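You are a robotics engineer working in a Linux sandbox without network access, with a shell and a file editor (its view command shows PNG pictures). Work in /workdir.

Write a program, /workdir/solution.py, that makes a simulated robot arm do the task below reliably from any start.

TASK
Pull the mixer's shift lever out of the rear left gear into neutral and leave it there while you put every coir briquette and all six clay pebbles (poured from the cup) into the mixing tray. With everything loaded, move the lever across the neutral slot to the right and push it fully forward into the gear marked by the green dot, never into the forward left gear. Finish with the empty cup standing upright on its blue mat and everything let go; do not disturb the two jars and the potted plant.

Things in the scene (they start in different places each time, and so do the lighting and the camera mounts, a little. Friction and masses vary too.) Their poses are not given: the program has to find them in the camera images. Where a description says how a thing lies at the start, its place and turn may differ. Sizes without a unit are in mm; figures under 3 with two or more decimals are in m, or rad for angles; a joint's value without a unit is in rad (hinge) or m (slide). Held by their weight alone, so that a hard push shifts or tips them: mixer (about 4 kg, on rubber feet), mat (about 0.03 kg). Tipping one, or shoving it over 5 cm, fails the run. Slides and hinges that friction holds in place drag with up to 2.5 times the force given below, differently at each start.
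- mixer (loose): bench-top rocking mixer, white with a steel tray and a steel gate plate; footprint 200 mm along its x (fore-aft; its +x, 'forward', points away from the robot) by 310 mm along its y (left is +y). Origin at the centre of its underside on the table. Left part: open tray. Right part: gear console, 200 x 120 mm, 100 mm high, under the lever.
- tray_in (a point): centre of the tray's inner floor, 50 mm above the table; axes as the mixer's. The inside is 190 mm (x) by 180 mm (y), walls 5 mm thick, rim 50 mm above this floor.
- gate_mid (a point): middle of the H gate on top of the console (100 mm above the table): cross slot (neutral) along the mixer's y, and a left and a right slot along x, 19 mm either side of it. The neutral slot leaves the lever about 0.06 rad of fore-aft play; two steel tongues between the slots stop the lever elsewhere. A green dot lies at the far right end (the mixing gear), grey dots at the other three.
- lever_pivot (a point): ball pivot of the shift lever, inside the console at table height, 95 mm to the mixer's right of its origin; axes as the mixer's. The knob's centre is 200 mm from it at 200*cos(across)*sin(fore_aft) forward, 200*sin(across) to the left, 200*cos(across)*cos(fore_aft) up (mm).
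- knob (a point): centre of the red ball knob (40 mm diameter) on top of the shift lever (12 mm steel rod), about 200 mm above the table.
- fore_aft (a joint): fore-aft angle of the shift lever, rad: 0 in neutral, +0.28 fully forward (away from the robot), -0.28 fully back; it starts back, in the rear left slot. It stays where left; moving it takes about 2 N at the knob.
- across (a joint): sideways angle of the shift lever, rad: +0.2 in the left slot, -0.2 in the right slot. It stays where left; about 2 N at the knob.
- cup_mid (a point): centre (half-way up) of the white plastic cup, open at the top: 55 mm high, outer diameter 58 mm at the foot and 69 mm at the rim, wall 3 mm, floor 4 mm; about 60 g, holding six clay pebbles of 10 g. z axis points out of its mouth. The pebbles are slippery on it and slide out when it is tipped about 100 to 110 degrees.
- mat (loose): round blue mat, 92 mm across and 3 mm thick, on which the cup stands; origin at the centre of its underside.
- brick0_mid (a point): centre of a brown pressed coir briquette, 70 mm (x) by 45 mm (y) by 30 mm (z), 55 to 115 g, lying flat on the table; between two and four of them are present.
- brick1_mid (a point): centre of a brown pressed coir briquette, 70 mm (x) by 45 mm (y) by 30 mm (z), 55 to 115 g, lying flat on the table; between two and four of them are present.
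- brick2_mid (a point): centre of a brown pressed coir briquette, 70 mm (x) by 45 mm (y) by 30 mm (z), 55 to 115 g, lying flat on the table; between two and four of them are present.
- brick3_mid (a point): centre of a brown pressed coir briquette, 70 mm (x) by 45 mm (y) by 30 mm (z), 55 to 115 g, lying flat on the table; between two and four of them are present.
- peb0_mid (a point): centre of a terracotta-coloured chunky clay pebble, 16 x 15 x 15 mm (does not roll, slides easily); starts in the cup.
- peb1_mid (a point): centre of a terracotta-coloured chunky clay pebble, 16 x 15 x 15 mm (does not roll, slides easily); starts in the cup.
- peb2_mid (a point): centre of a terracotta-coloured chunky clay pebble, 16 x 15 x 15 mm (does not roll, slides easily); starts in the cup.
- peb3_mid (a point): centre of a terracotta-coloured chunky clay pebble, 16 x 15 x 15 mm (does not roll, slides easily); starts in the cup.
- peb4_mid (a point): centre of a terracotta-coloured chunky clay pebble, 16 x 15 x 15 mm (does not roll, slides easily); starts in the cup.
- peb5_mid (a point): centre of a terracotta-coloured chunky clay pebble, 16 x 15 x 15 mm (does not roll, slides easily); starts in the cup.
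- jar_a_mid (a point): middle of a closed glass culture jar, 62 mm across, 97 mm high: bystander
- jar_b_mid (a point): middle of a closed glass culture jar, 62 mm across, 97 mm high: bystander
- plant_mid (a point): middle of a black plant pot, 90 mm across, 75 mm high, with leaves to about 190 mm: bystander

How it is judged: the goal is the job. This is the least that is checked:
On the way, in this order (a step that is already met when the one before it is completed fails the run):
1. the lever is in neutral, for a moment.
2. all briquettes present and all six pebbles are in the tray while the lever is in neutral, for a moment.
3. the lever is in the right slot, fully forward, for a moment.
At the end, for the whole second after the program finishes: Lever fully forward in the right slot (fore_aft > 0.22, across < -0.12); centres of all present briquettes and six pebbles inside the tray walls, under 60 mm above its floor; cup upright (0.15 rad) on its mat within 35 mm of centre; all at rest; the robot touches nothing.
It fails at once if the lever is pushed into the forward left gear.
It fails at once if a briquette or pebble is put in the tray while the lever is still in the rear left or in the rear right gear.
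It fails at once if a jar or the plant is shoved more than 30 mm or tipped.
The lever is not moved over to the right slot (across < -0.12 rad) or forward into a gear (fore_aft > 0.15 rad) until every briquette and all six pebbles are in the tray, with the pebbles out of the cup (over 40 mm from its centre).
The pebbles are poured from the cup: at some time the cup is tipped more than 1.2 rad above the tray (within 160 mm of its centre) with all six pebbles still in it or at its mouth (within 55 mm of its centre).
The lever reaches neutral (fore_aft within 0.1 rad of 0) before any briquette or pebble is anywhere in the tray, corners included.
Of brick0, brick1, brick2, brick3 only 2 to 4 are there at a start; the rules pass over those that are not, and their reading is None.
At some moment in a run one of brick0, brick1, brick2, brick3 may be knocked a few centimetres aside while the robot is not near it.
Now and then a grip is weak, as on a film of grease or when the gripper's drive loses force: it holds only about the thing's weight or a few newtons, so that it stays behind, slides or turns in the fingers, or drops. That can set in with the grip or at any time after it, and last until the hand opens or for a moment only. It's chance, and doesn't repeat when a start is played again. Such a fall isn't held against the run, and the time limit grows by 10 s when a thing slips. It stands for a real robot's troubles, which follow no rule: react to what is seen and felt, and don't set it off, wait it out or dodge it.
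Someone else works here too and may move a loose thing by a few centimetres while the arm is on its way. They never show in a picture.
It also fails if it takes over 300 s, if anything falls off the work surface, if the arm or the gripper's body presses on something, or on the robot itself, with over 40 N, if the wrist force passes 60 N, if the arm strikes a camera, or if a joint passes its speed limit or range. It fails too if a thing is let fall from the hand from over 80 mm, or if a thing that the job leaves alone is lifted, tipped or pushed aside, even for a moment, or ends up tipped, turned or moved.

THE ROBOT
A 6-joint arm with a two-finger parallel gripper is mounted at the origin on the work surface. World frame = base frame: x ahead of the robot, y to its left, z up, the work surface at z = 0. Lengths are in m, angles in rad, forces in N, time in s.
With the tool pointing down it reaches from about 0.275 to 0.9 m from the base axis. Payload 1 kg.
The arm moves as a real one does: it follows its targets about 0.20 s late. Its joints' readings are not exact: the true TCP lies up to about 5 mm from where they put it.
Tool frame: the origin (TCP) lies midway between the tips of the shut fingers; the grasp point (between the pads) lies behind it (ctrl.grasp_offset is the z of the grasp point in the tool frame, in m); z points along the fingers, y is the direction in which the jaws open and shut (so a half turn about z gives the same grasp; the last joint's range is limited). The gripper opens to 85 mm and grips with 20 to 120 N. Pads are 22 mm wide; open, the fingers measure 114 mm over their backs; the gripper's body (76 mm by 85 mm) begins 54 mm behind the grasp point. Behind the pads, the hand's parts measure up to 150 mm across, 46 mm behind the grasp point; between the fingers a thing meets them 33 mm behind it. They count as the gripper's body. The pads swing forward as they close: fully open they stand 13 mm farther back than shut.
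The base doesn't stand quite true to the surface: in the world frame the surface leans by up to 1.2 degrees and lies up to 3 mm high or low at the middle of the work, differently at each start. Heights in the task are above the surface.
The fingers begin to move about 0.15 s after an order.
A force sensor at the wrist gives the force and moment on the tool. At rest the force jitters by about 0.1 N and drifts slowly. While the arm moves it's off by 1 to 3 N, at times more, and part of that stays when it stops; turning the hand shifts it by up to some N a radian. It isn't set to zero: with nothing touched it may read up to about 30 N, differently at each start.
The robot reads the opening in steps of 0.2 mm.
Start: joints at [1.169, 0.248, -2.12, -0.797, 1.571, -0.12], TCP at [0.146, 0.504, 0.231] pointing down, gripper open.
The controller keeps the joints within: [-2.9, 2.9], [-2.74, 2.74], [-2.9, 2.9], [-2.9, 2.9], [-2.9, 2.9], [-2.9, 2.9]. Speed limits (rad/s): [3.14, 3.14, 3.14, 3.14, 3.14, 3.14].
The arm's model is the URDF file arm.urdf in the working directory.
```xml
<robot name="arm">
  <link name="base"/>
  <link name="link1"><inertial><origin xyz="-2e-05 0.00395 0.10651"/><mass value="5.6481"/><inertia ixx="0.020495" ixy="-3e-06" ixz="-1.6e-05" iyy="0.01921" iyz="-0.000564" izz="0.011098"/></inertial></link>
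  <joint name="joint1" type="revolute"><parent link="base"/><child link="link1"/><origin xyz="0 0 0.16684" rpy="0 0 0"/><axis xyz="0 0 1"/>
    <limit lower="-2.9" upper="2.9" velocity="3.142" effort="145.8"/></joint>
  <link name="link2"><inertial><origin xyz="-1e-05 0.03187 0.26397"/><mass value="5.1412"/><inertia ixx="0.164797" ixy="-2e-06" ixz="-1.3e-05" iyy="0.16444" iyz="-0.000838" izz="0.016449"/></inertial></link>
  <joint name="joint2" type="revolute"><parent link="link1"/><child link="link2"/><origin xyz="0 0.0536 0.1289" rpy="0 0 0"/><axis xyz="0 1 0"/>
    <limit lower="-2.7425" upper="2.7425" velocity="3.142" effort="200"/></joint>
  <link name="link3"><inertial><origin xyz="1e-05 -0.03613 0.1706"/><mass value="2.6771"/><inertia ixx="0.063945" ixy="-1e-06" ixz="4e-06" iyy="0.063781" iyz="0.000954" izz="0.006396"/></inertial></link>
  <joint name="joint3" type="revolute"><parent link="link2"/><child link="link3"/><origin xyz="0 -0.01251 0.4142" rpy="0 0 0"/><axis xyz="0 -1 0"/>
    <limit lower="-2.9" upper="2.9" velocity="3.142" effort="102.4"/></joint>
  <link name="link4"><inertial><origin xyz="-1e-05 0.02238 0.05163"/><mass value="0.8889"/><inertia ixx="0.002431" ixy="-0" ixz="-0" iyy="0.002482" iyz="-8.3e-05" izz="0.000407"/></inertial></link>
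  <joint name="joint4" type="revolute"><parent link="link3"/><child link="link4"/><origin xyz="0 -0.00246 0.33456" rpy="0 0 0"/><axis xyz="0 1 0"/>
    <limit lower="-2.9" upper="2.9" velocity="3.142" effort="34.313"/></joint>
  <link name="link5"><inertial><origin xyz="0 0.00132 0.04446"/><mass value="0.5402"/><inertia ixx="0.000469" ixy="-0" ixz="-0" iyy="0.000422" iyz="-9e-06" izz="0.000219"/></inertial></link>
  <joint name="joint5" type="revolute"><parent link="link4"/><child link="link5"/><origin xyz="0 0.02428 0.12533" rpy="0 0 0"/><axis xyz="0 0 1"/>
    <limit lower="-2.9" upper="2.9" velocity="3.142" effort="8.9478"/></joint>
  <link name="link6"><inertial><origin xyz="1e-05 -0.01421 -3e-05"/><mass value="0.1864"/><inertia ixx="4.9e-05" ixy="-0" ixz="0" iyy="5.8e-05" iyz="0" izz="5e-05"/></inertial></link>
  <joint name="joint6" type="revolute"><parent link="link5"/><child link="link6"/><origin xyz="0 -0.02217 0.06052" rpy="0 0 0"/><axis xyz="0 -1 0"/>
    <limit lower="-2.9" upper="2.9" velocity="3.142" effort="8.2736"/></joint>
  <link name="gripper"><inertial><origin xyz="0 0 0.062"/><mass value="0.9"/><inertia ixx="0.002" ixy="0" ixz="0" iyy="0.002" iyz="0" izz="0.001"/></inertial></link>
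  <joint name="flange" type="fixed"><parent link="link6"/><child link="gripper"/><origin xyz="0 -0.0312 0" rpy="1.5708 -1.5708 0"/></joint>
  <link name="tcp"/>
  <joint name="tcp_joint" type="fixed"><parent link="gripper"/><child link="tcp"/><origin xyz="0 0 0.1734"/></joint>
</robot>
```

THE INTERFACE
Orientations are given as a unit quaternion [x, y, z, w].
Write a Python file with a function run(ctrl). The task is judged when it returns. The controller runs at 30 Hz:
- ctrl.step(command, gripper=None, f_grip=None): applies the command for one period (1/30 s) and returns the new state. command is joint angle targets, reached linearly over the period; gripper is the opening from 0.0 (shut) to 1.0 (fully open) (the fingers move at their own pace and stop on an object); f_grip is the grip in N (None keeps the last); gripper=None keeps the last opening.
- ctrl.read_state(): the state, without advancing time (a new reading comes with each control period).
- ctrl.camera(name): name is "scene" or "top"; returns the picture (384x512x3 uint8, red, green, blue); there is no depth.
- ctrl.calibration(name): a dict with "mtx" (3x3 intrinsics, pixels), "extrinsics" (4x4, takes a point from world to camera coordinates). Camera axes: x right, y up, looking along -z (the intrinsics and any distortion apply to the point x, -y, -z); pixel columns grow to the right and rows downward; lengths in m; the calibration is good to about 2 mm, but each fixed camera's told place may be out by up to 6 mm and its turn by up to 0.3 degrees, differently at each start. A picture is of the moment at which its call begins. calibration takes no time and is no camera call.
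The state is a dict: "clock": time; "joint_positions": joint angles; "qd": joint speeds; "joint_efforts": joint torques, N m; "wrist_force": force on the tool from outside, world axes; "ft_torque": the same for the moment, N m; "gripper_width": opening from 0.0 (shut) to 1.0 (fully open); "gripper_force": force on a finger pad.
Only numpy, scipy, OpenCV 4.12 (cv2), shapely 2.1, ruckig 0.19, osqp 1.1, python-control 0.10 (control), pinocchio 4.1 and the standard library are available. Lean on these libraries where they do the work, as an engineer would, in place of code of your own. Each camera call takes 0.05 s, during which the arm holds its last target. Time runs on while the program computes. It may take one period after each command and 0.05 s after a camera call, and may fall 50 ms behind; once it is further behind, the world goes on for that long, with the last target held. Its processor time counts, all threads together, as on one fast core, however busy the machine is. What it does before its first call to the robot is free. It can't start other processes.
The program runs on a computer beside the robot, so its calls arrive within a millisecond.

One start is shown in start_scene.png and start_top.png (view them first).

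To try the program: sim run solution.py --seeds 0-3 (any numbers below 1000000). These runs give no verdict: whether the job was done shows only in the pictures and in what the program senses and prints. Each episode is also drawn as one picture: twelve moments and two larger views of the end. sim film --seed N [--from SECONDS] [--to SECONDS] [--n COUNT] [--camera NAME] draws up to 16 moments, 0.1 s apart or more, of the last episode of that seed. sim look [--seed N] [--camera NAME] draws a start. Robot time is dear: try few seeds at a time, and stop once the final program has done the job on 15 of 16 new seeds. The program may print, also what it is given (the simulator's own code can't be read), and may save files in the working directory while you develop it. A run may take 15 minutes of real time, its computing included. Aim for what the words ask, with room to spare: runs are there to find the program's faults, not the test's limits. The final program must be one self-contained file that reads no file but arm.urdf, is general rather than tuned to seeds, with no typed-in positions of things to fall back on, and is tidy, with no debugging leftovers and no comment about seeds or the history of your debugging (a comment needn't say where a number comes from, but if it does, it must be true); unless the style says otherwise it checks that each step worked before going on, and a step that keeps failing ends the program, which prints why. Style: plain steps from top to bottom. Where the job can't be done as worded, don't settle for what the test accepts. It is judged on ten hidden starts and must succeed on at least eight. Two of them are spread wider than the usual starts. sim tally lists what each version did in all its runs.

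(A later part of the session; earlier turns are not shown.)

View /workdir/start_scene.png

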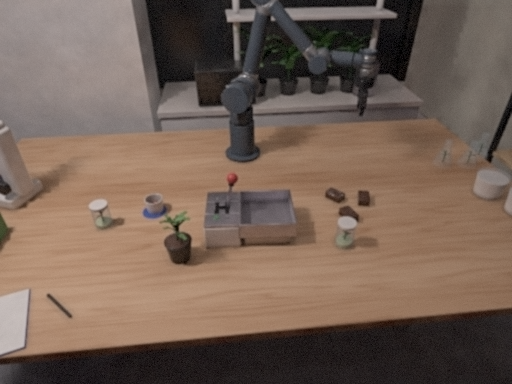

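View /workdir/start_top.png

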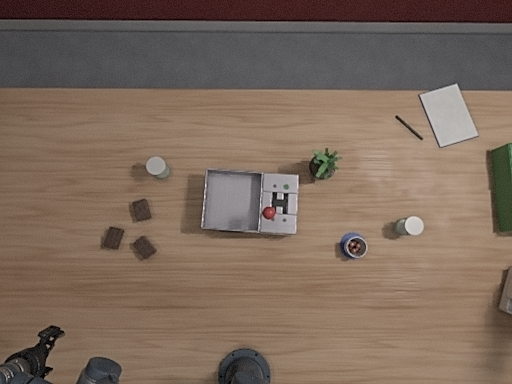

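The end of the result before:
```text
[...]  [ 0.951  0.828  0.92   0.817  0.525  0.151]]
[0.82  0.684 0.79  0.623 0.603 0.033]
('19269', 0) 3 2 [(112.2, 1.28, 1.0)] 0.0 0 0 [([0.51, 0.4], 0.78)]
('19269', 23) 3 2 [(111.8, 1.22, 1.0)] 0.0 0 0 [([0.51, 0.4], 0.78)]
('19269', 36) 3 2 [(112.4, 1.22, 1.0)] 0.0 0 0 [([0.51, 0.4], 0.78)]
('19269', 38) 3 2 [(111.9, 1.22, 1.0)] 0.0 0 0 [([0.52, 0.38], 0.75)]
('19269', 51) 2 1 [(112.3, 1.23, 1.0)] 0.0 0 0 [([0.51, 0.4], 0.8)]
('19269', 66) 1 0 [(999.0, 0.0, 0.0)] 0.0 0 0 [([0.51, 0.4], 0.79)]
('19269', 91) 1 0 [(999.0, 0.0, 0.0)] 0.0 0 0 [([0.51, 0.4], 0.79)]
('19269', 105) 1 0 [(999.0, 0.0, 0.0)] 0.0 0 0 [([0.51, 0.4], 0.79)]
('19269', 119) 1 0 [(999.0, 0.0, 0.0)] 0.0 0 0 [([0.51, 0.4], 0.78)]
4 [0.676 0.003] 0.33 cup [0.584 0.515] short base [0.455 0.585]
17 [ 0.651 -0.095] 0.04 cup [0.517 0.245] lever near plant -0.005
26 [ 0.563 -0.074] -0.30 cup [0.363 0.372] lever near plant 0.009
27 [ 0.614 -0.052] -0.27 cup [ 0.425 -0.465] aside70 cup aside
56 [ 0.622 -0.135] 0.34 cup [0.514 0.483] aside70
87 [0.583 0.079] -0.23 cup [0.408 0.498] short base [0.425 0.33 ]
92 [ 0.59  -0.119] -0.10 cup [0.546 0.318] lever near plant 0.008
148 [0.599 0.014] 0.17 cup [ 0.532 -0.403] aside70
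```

```bash
cd /workdir; python stress.py | grep -ci "stop\|can't"; sim run solution.py --seeds 106-106; ls -t pics | head -3
```

```text
0
seed 106: ran (134.32 s, 0.73 s of it while the program computed)
  peaks (forces smoothed over 0.04 s; joint_speed as a share of its limit): {'wrist_N': 25.18, 'joint_speed': 0.5}; upsets: ['brick1 knocked at 50.1 s']
  printed:
    done: loaded, and the lever is at fore_aft 0.30, across -0.19
seed 106 drawn, picture: /workdir/pics/film_122_106.png
1 run
film_122_106.png
film_61_106.png
film_60_107.png
```

View /workdir/pics/film_122_106.png

```bash
cd /workdir; cat ends.py
```

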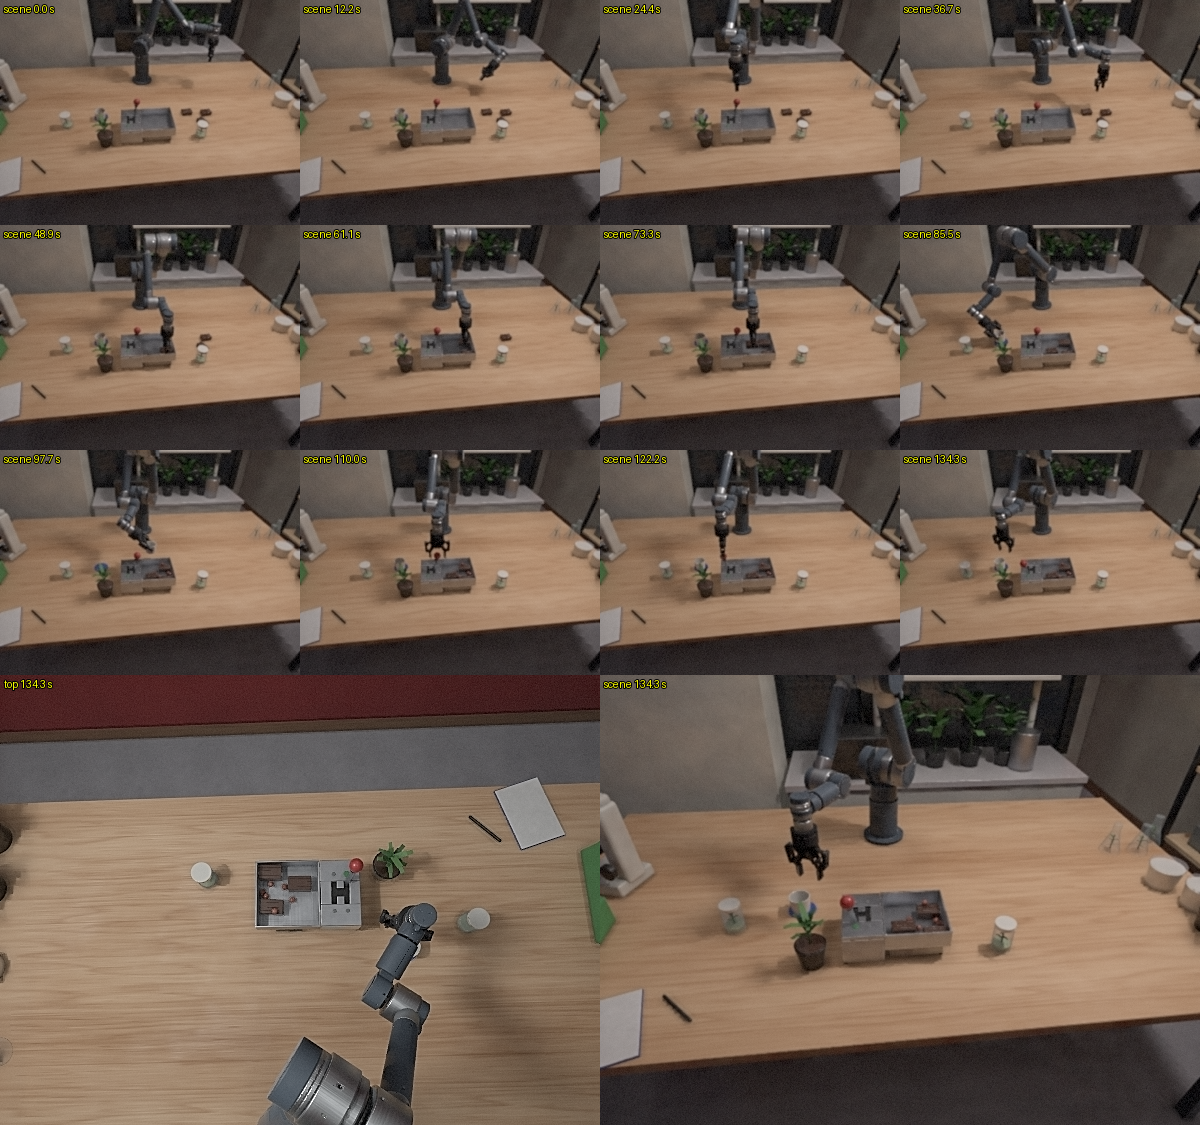

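```text
import cv2,numpy as np,sys,glob,os
o=[]
for s in sys.argv[1:]:
    f=max(glob.glob(f'pics/film_*_{s}.png'),key=os.path.getmtime);im=cv2.imread(f)[675:,:600][135:330,100:500]
    im=cv2.resize(np.clip(im*1.3,0,255).astype(np.uint8),None,fx=2.45,fy=2.45,interpolation=cv2.INTER_CUBIC);cv2.putText(im,s,(5,25),0,.9,(0,0,255),2);o.append(im)
cv2.imwrite('m.png',np.vstack([np.hstack(o[i:i+2]) for i in range(0,len(o),2)]))
```

```bash
cd /workdir; md5sum solution.py; sim run solution.py --seeds 110-117 | grep -v drawn; python ends.py $(seq 110 117)
```

View /workdir/m.png

```text
236e1942fb09c245a4e8f89ffaeb526e  solution.py
seed 110: ran (134.75 s, 0.73 s of it while the program computed)
  peaks (forces smoothed over 0.04 s; joint_speed as a share of its limit): {'wrist_N': 26.32, 'joint_speed': 0.51}; upsets: ['brick2 knocked at 52.1 s']
  printed:
    done: loaded, and the lever is at fore_aft 0.30, across -0.20
seed 111: ran (121.47 s, 1.07 s of it while the program computed)
  peaks (forces smoothed over 0.04 s; joint_speed as a share of its limit): {'wrist_N': 28.71, 'joint_speed': 0.5}; upsets: ['brick1 knocked at 13.7 s']
  printed:
    done: loaded, and the lever is at fore_aft 0.30, across -0.20
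seed 112: ran (117.74 s, 0.74 s of it while the program computed)
  peaks (forces smoothed over 0.04 s; joint_speed as a share of its limit): {'wrist_N': 24.75, 'joint_speed': 0.5}; upsets: ['brick0 knocked at 63.4 s']
  printed:
    done: loaded, and the lever is at fore_aft 0.31, across -0.20
seed 113: ran (155.52 s, 0.97 s of it while the program computed)
  peaks (forces smoothed over 0.04 s; joint_speed as a share of its limit): {'wrist_N': 28.34, 'joint_speed': 0.5}
  printed:
    the briquette slipped out of the fingers
    done: loaded, and the lever is at fore_aft 0.30, across -0.19
seed 114: ran (121.38 s, 0.68 s of it while the program computed)
  peaks (forces smoothed over 0.04 s; joint_speed as a share of its limit): {'wrist_N': 32.82, 'joint_speed': 0.5}; upsets: ['brick2 knocked at 9.5 s']
  printed:
    done: loaded, and the lever is at fore_aft 0.31, across -0.19
seed 115: ran (148.59 s, 0.76 s of it while the program computed)
  peaks (forces smoothed over 0.04 s; joint_speed as a share of its limit): {'wrist_N': 27.99, 'joint_speed': 0.51}; upsets: ['brick0 knocked at 36.5 s']
  printed:
    done: loaded, and the lever is at fore_aft 0.31, across -0.20
seed 116: ran (134.74 s, 0.89 s of it while the program computed)
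  peaks (forces smoothed over 0.04 s; joint_speed as a share of its limit): {'wrist_N': 25.35, 'joint_speed': 0.5}; upsets: ['brick1 knocked at 50.4 s']
  printed:
    done: loaded, and the lever is at fore_aft 0.28, across -0.20
seed 117: ran (122.72 s, 0.79 s of it while the program computed)
  peaks (forces smoothed over 0.04 s; joint_speed as a share of its limit): {'wrist_N': 27.29, 'joint_speed': 0.51}; upsets: ['brick0 was moved 29 mm at 1.3 s', 'brick0 knocked at 65.2 s']
  printed:
    done: loaded, and the lever is at fore_aft 0.31, across -0.21
8 run
```

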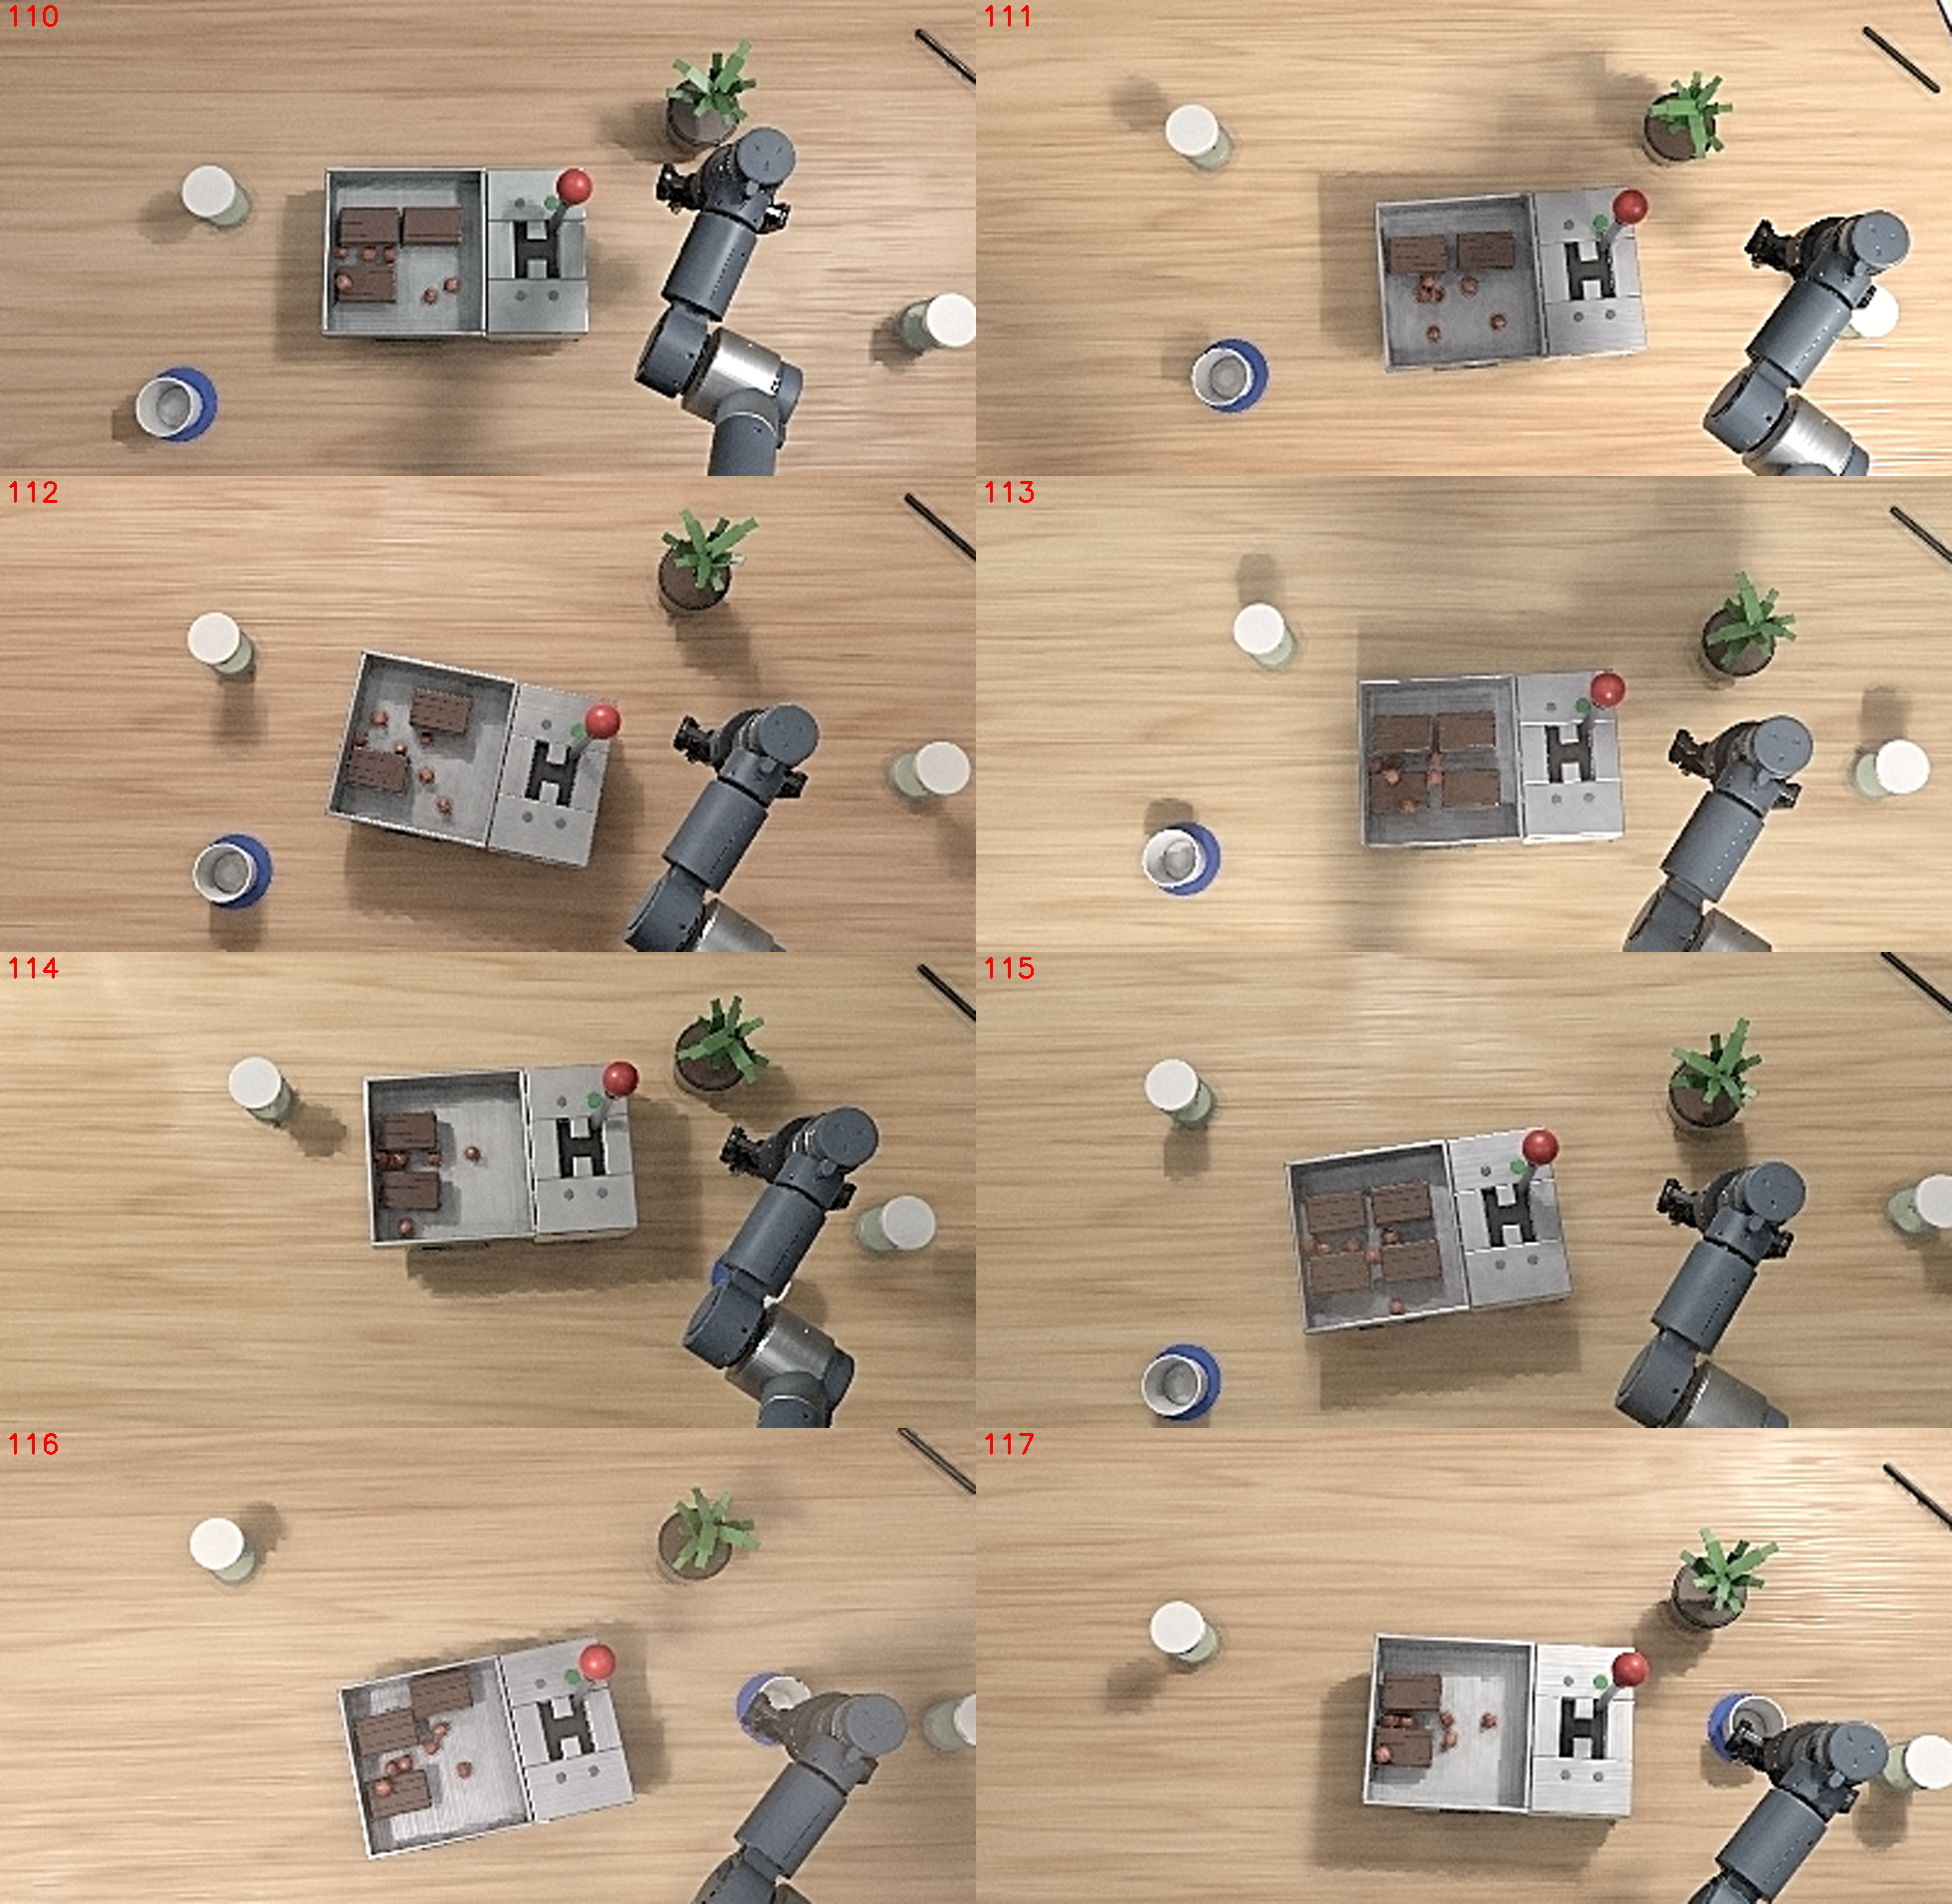

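```bash
cd /workdir; sim run solution.py --seeds 118-125 | grep -v drawn; python ends.py $(seq 118 125); python - <<'E'
import cv2,numpy as np,glob,os
o=[]
for s in range(110,126):
    f=max(glob.glob(f'pics/film_*_{s}.png'),key=os.path.getmtime);im=cv2.imread(f)[675:,600:][150:330,70:500]
    im=cv2.resize(np.clip(im*1.4,0,255).astype(np.uint8),None,fx=1.5,fy=1.5,interpolation=cv2.INTER_CUBIC);cv2.putText(im,str(s),(5,25),0,.9,(0,0,255),2);o.append(im)
o+=[o[0]*0]*2
cv2.imwrite('m2.png',np.vstack([np.hstack(o[i:i+3]) for i in range(0,18,3)]))
E
```

View /workdir/m.png

View /workdir/m2.png

```text
seed 118: ran (153.73 s, 1.03 s of it while the program computed)
  peaks (forces smoothed over 0.04 s; joint_speed as a share of its limit): {'wrist_N': 27.03, 'joint_speed': 0.5}; upsets: ['brick0 was moved 15 mm at 5.0 s', 'brick1 knocked at 25.1 s']
  printed:
    done: loaded, and the lever is at fore_aft 0.29, across -0.19
seed 119: ran (156.39 s, 0.82 s of it while the program computed)
  peaks (forces smoothed over 0.04 s; joint_speed as a share of its limit): {'wrist_N': 26.67, 'joint_speed': 0.5}; upsets: ['brick0 was moved 27 mm at 1.7 s', 'brick1 knocked at 51.6 s']
  printed:
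    done: loaded, and the lever is at fore_aft 0.29, across -0.20
seed 120: ran (151.46 s, 1.16 s of it while the program computed)
  peaks (forces smoothed over 0.04 s; joint_speed as a share of its limit): {'wrist_N': 24.19, 'joint_speed': 0.5}
  printed:
    done: loaded, and the lever is at fore_aft 0.29, across -0.20
seed 121: ran (131.68 s, 0.63 s of it while the program computed)
  peaks (forces smoothed over 0.04 s; joint_speed as a share of its limit): {'wrist_N': 28.42, 'joint_speed': 0.5}; upsets: ['brick0 was moved 15 mm at 13.8 s', 'brick1 knocked at 64.7 s']
  printed:
    done: loaded, and the lever is at fore_aft 0.31, across -0.19
seed 122: ran (187.15 s, 1.55 s of it while the program computed)
  peaks (forces smoothed over 0.04 s; joint_speed as a share of its limit): {'wrist_N': 26.99, 'joint_speed': 0.51}; upsets: ['brick0 was moved 25 mm at 14.2 s', 'brick3 knocked at 40.2 s']
  printed:
    the cup slipped out of the fingers
    done: loaded, and the lever is at fore_aft 0.31, across -0.20
seed 123: ran (150.55 s, 0.8 s of it while the program computed)
  peaks (forces smoothed over 0.04 s; joint_speed as a share of its limit): {'wrist_N': 30.55, 'joint_speed': 0.51}; upsets: ['brick0 was moved 18 mm at 1.3 s', 'brick3 knocked at 63.6 s']
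  printed:
    done: loaded, and the lever is at fore_aft 0.30, across -0.20
seed 124: ran (119.28 s, 0.42 s of it while the program computed)
  peaks (forces smoothed over 0.04 s; joint_speed as a share of its limit): {'wrist_N': 27.58, 'joint_speed': 0.51}; upsets: ['brick2 knocked at 27.3 s']
  printed:
    done: loaded, and the lever is at fore_aft 0.30, across -0.21
seed 125: ran (118.96 s, 0.42 s of it while the program computed)
  peaks (forces smoothed over 0.04 s; joint_speed as a share of its limit): {'wrist_N': 31.89, 'joint_speed': 0.5}; upsets: ['brick0 was moved 32 mm at 1.3 s']
  printed:
    done: loaded, and the lever is at fore_aft 0.29, across -0.19
8 run
```

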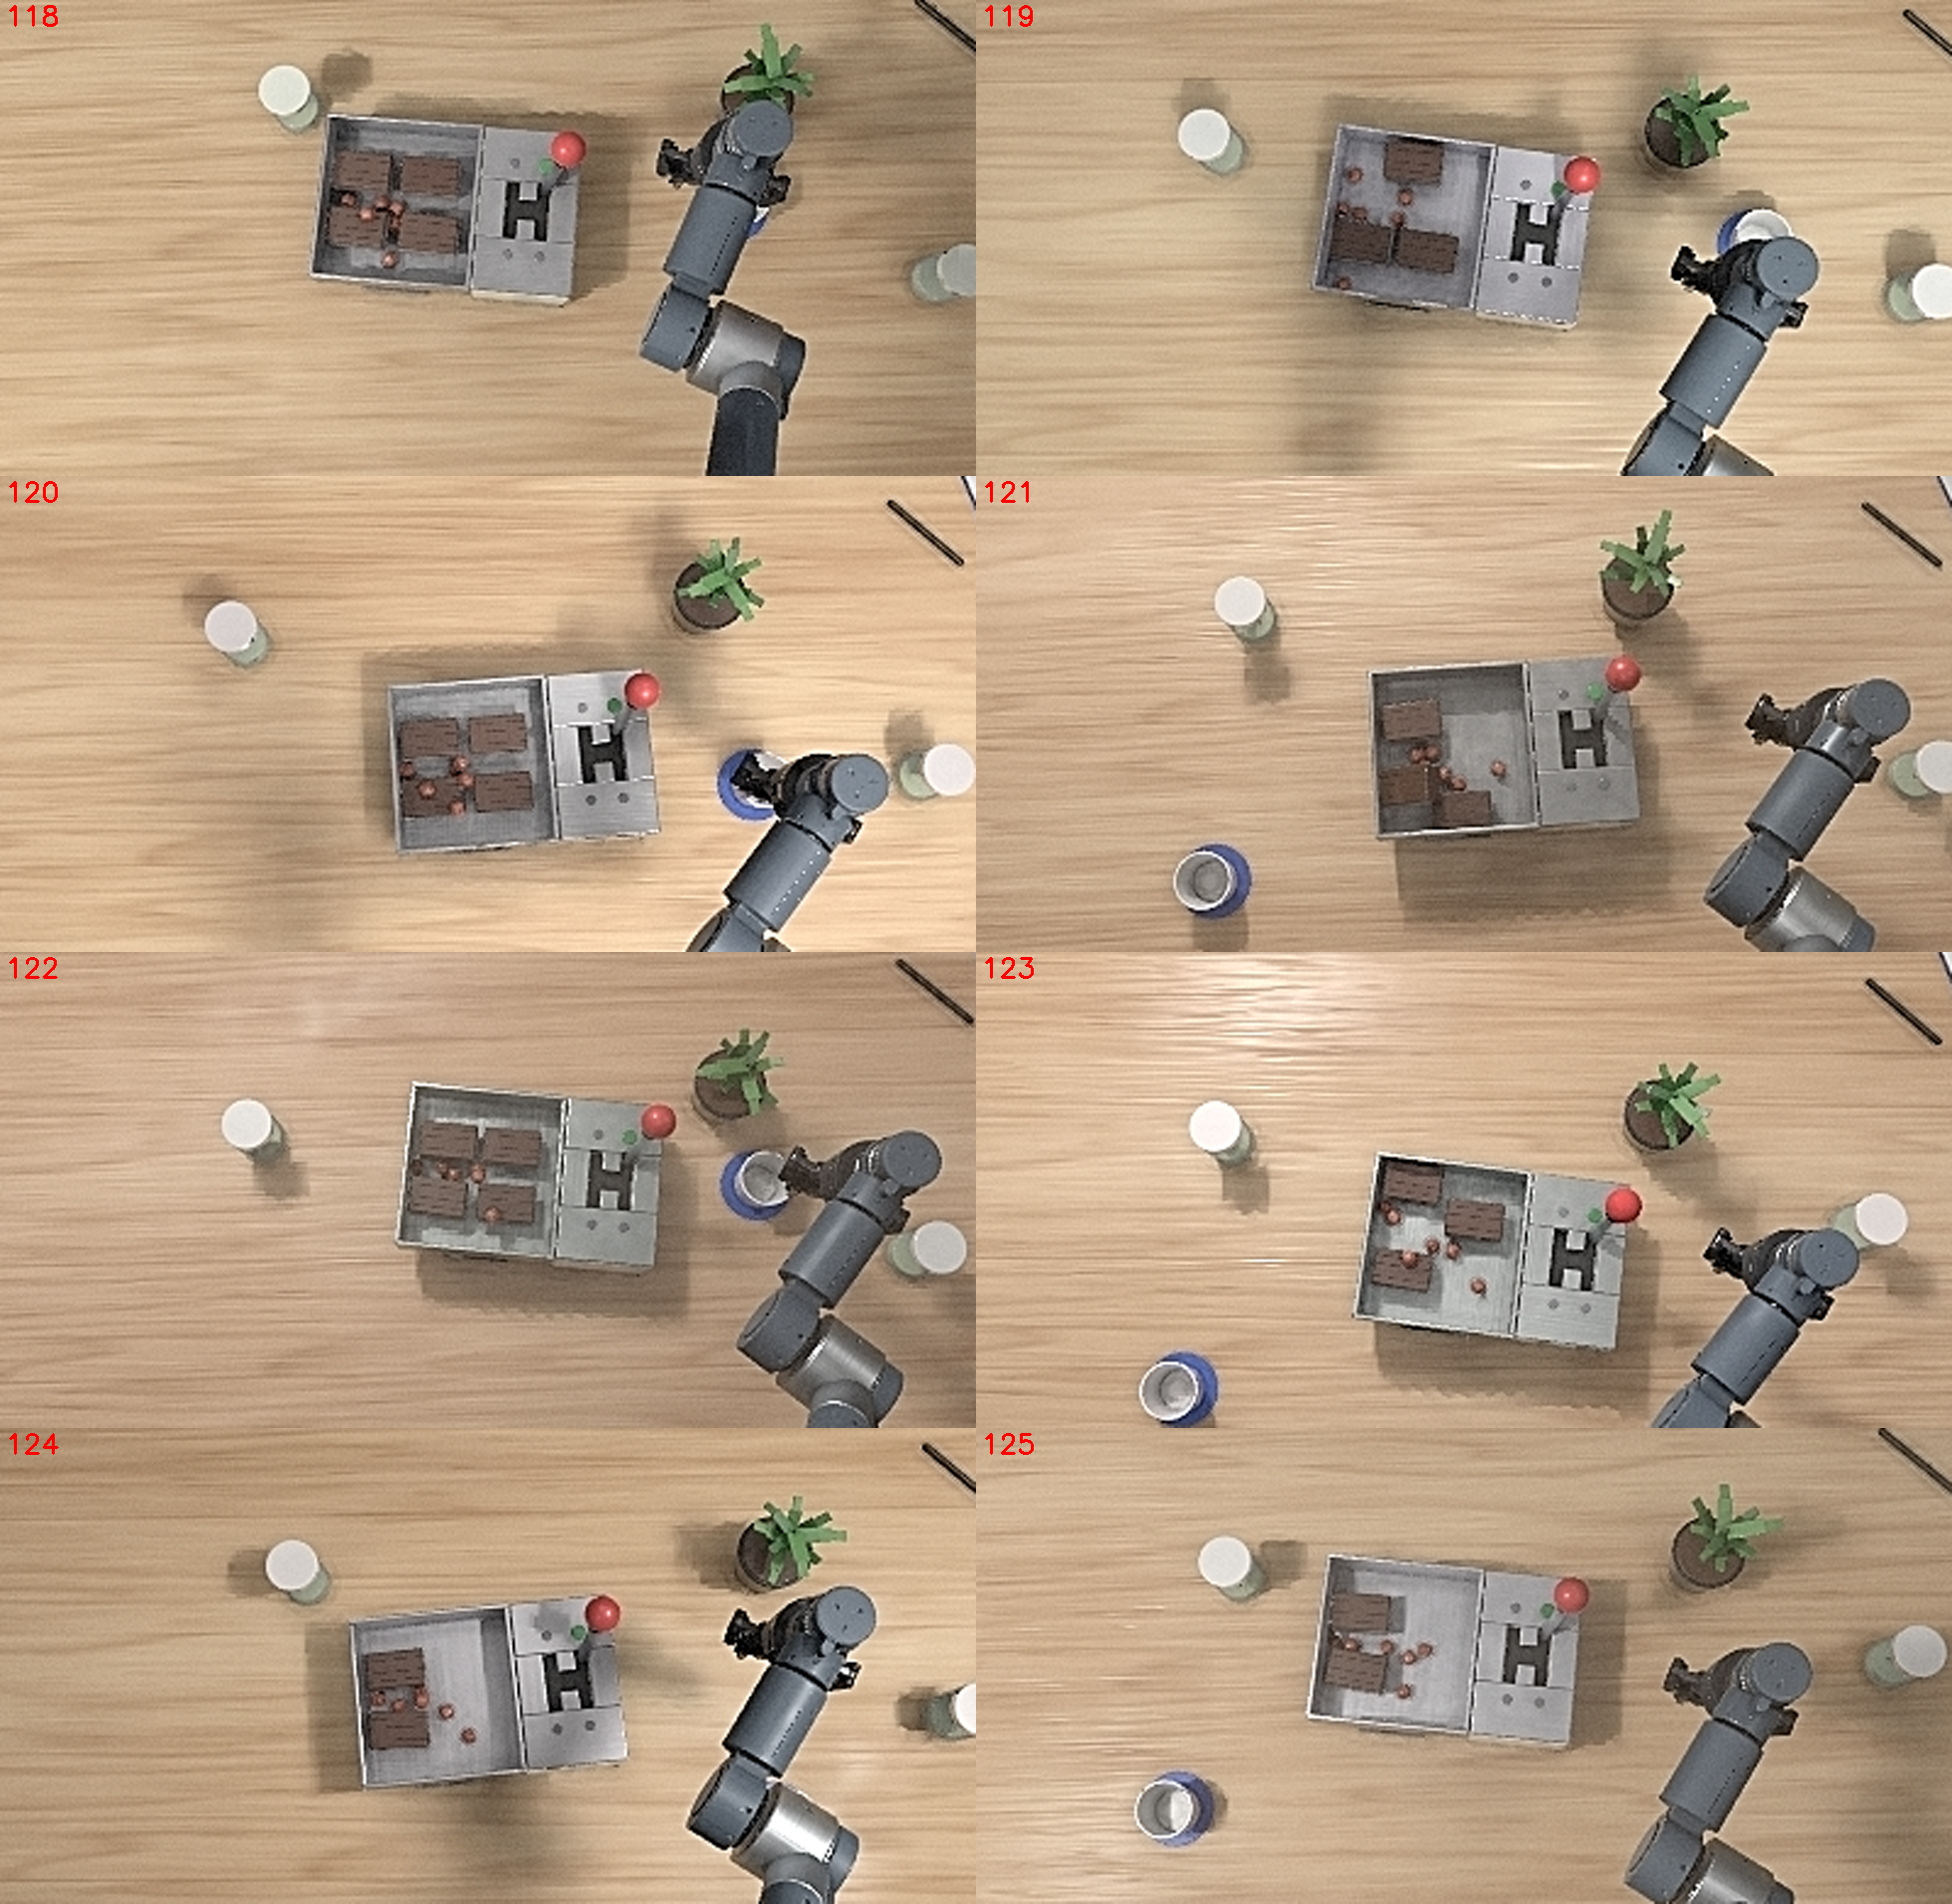

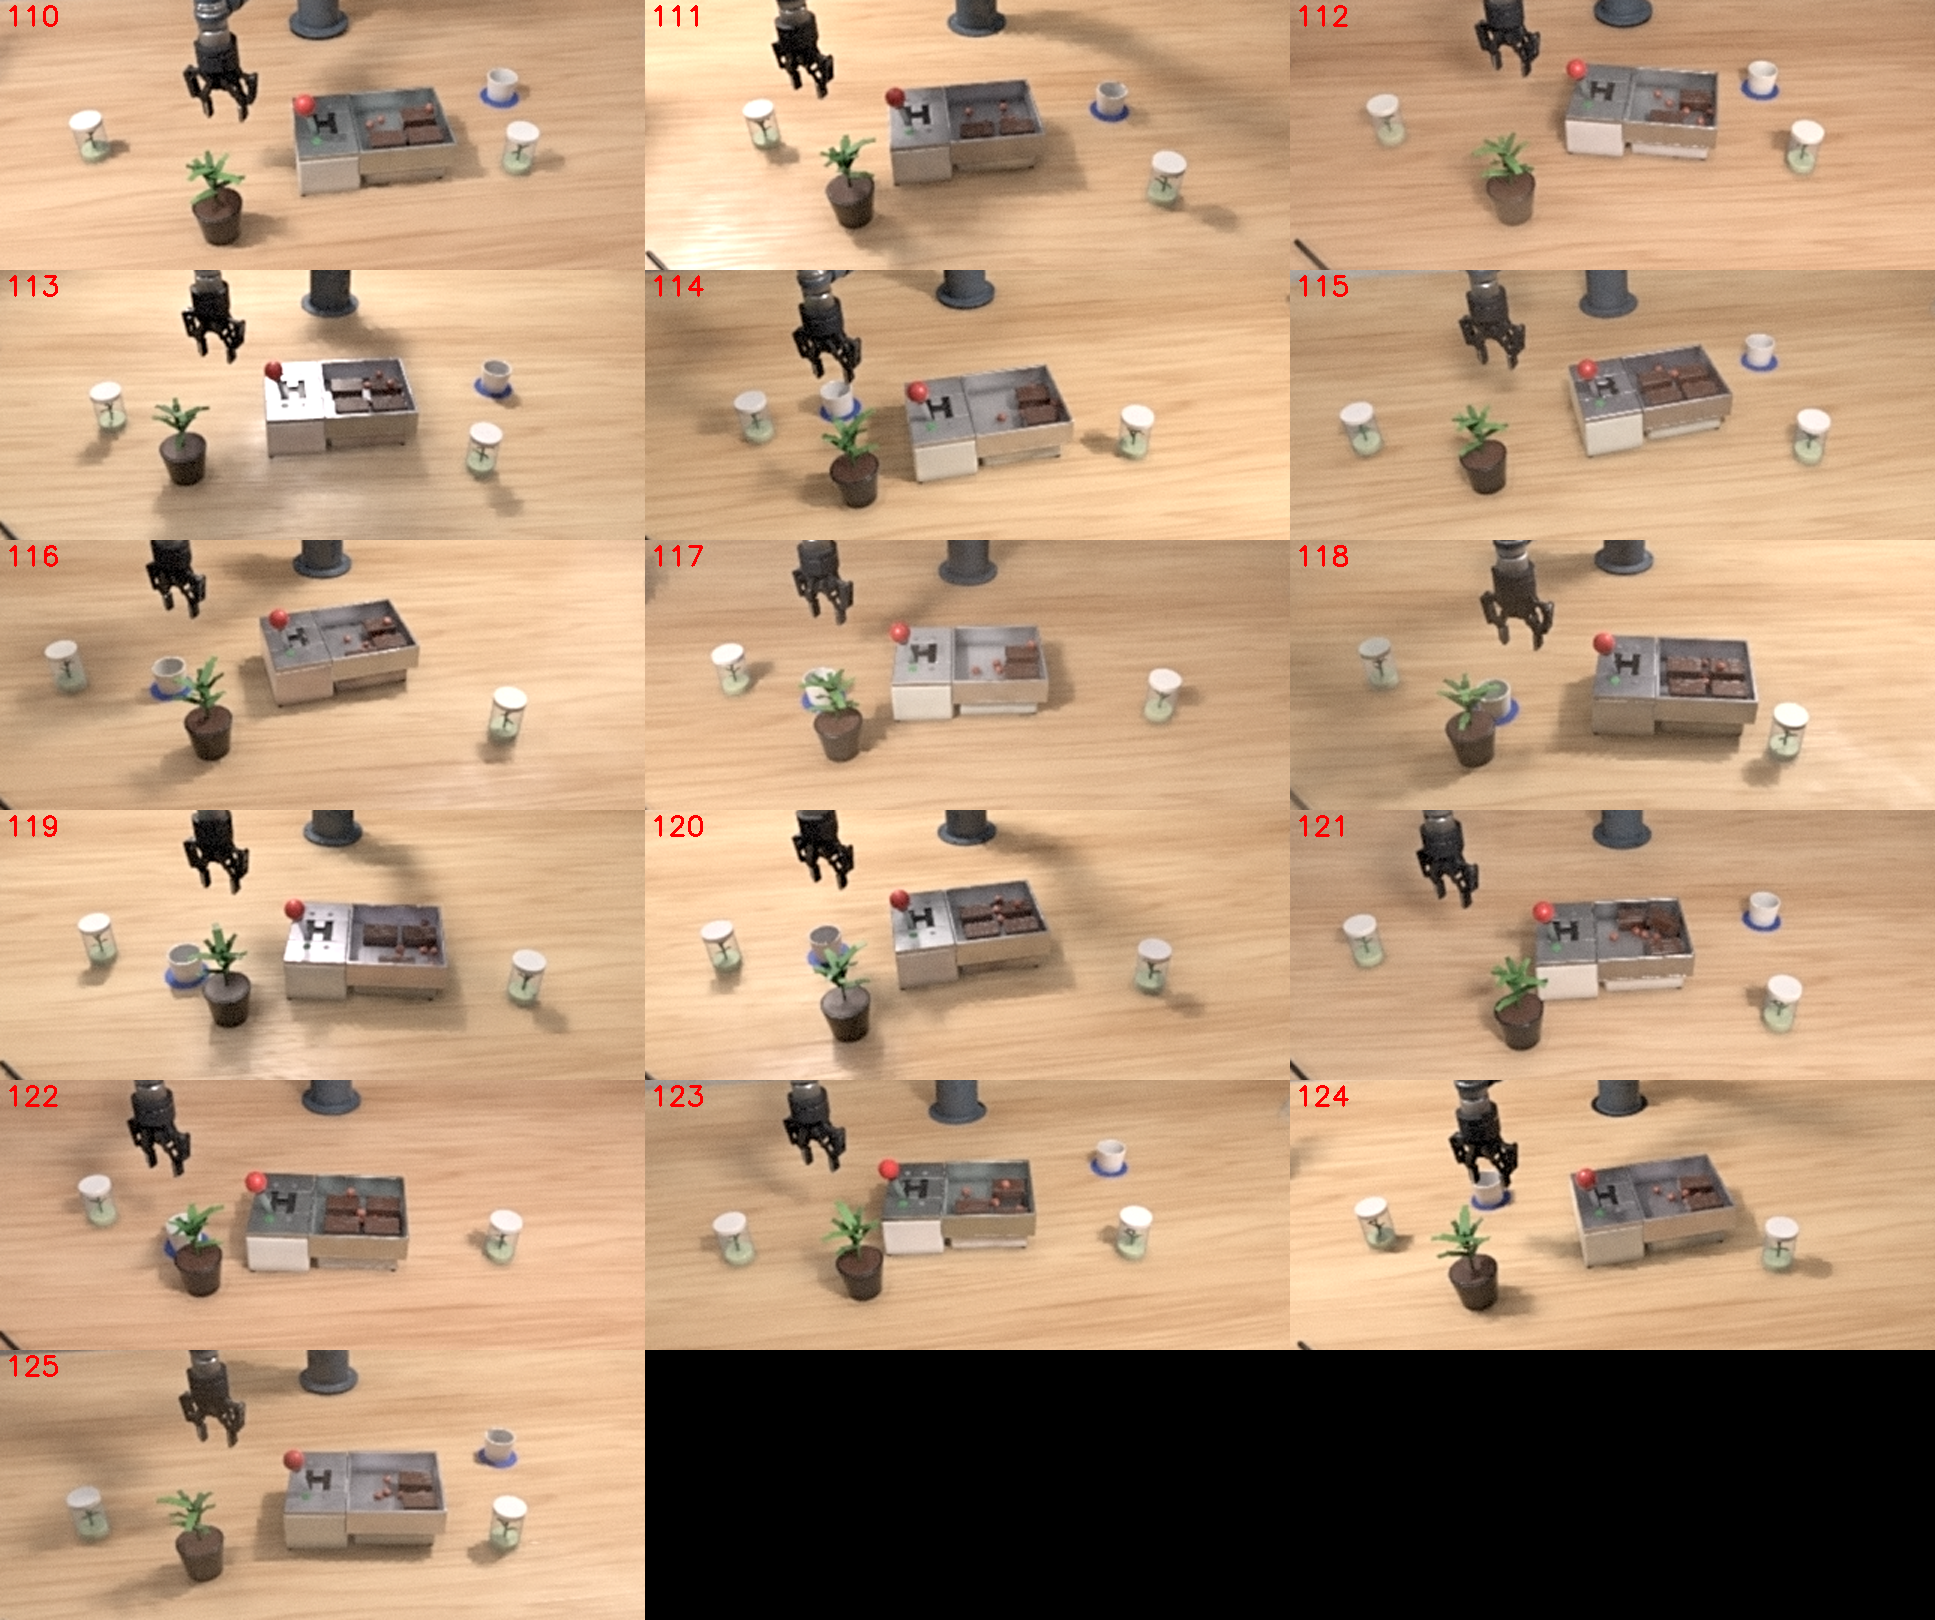

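```bash
cd /workdir; sim tally | tail -32; md5sum solution.py; grep -nic "dbg\|seed\|debug" solution.py; grep -n "open(\|^import\|^from\|urdf" solution.py; wc -l solution.py; python -m pyflakes solution.py 2>&1 | head; sim film --seed 122 --from 90 --to 150 --n 16 --camera top
```

```text
version 1, cap.py: 2 runs, on seeds 0-1; peak wrist force 0 N, highest fall 0 mm, largest shift of a thing to be left alone 0 mm
version 2, cap.py: 28 runs, on seeds 2-29; peak wrist force 1 N, highest fall 0 mm, largest shift of a thing to be left alone 0 mm
version 3, exp1.py: 1 runs, on seeds 5; peak wrist force 37 N, highest fall 0 mm, largest shift of a thing to be left alone 0 mm
version 4, dev.py: 1 runs, on seeds 0; peak wrist force 26 N, highest fall 26 mm, largest shift of a thing to be left alone 0 mm
version 5, dev.py: 4 runs, on seeds 1-4; peak wrist force 32 N, highest fall 46 mm, largest shift of a thing to be left alone 0 mm
version 6, dev.py: 8 runs, on seeds 5-12; peak wrist force 33 N, highest fall 39 mm, largest shift of a thing to be left alone 0 mm
version 7, dev.py: 4 runs, on seeds 4-5,9-10; peak wrist force 32 N, highest fall 110 mm, largest shift of a thing to be left alone 0 mm
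version 8, dev.py: 4 runs, on seeds 4-5,7,10; peak wrist force 32 N, highest fall 139 mm, largest shift of a thing to be left alone 0 mm
version 9, solution.py: 8 runs, on seeds 100-107; peak wrist force 35 N, highest fall 68 mm, largest shift of a thing to be left alone 0 mm
version 10, dev.py: 1 runs, on seeds 106; peak wrist force 33 N, highest fall 50 mm, largest shift of a thing to be left alone 0 mm
version 11, cap.py: 60 runs, on seeds 200-259; peak wrist force 1 N, highest fall 0 mm, largest shift of a thing to be left alone 0 mm
version 12, solution.py as it stands: 17 runs, on seeds 106,110-125; peak wrist force 33 N, highest fall 59 mm, largest shift of a thing to be left alone 0 mm
236e1942fb09c245a4e8f89ffaeb526e  solution.py
0
11:import itertools
12:from dataclasses import dataclass
14:import cv2
15:import numpy as np
16:import pinocchio as pin
17:import ruckig
18:import shapely
19:from scipy import ndimage
20:from scipy.optimize import least_squares, minimize
21:from scipy.spatial.transform import Rotation
629:        self.model = pin.buildModelFromUrdf("arm.urdf")
1502 solution.py
picture: /workdir/pics/part_3_122.png
```

View /workdir/pics/part_3_122.png

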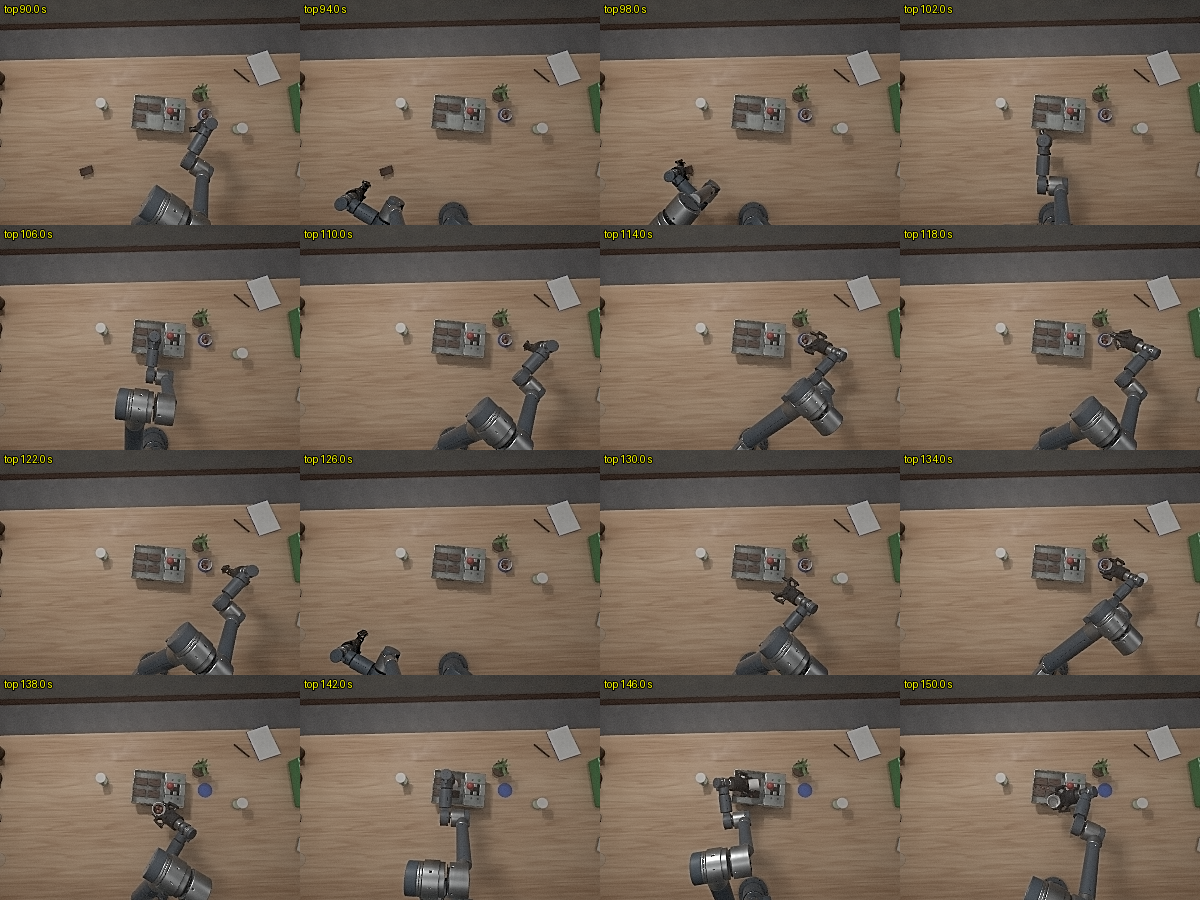

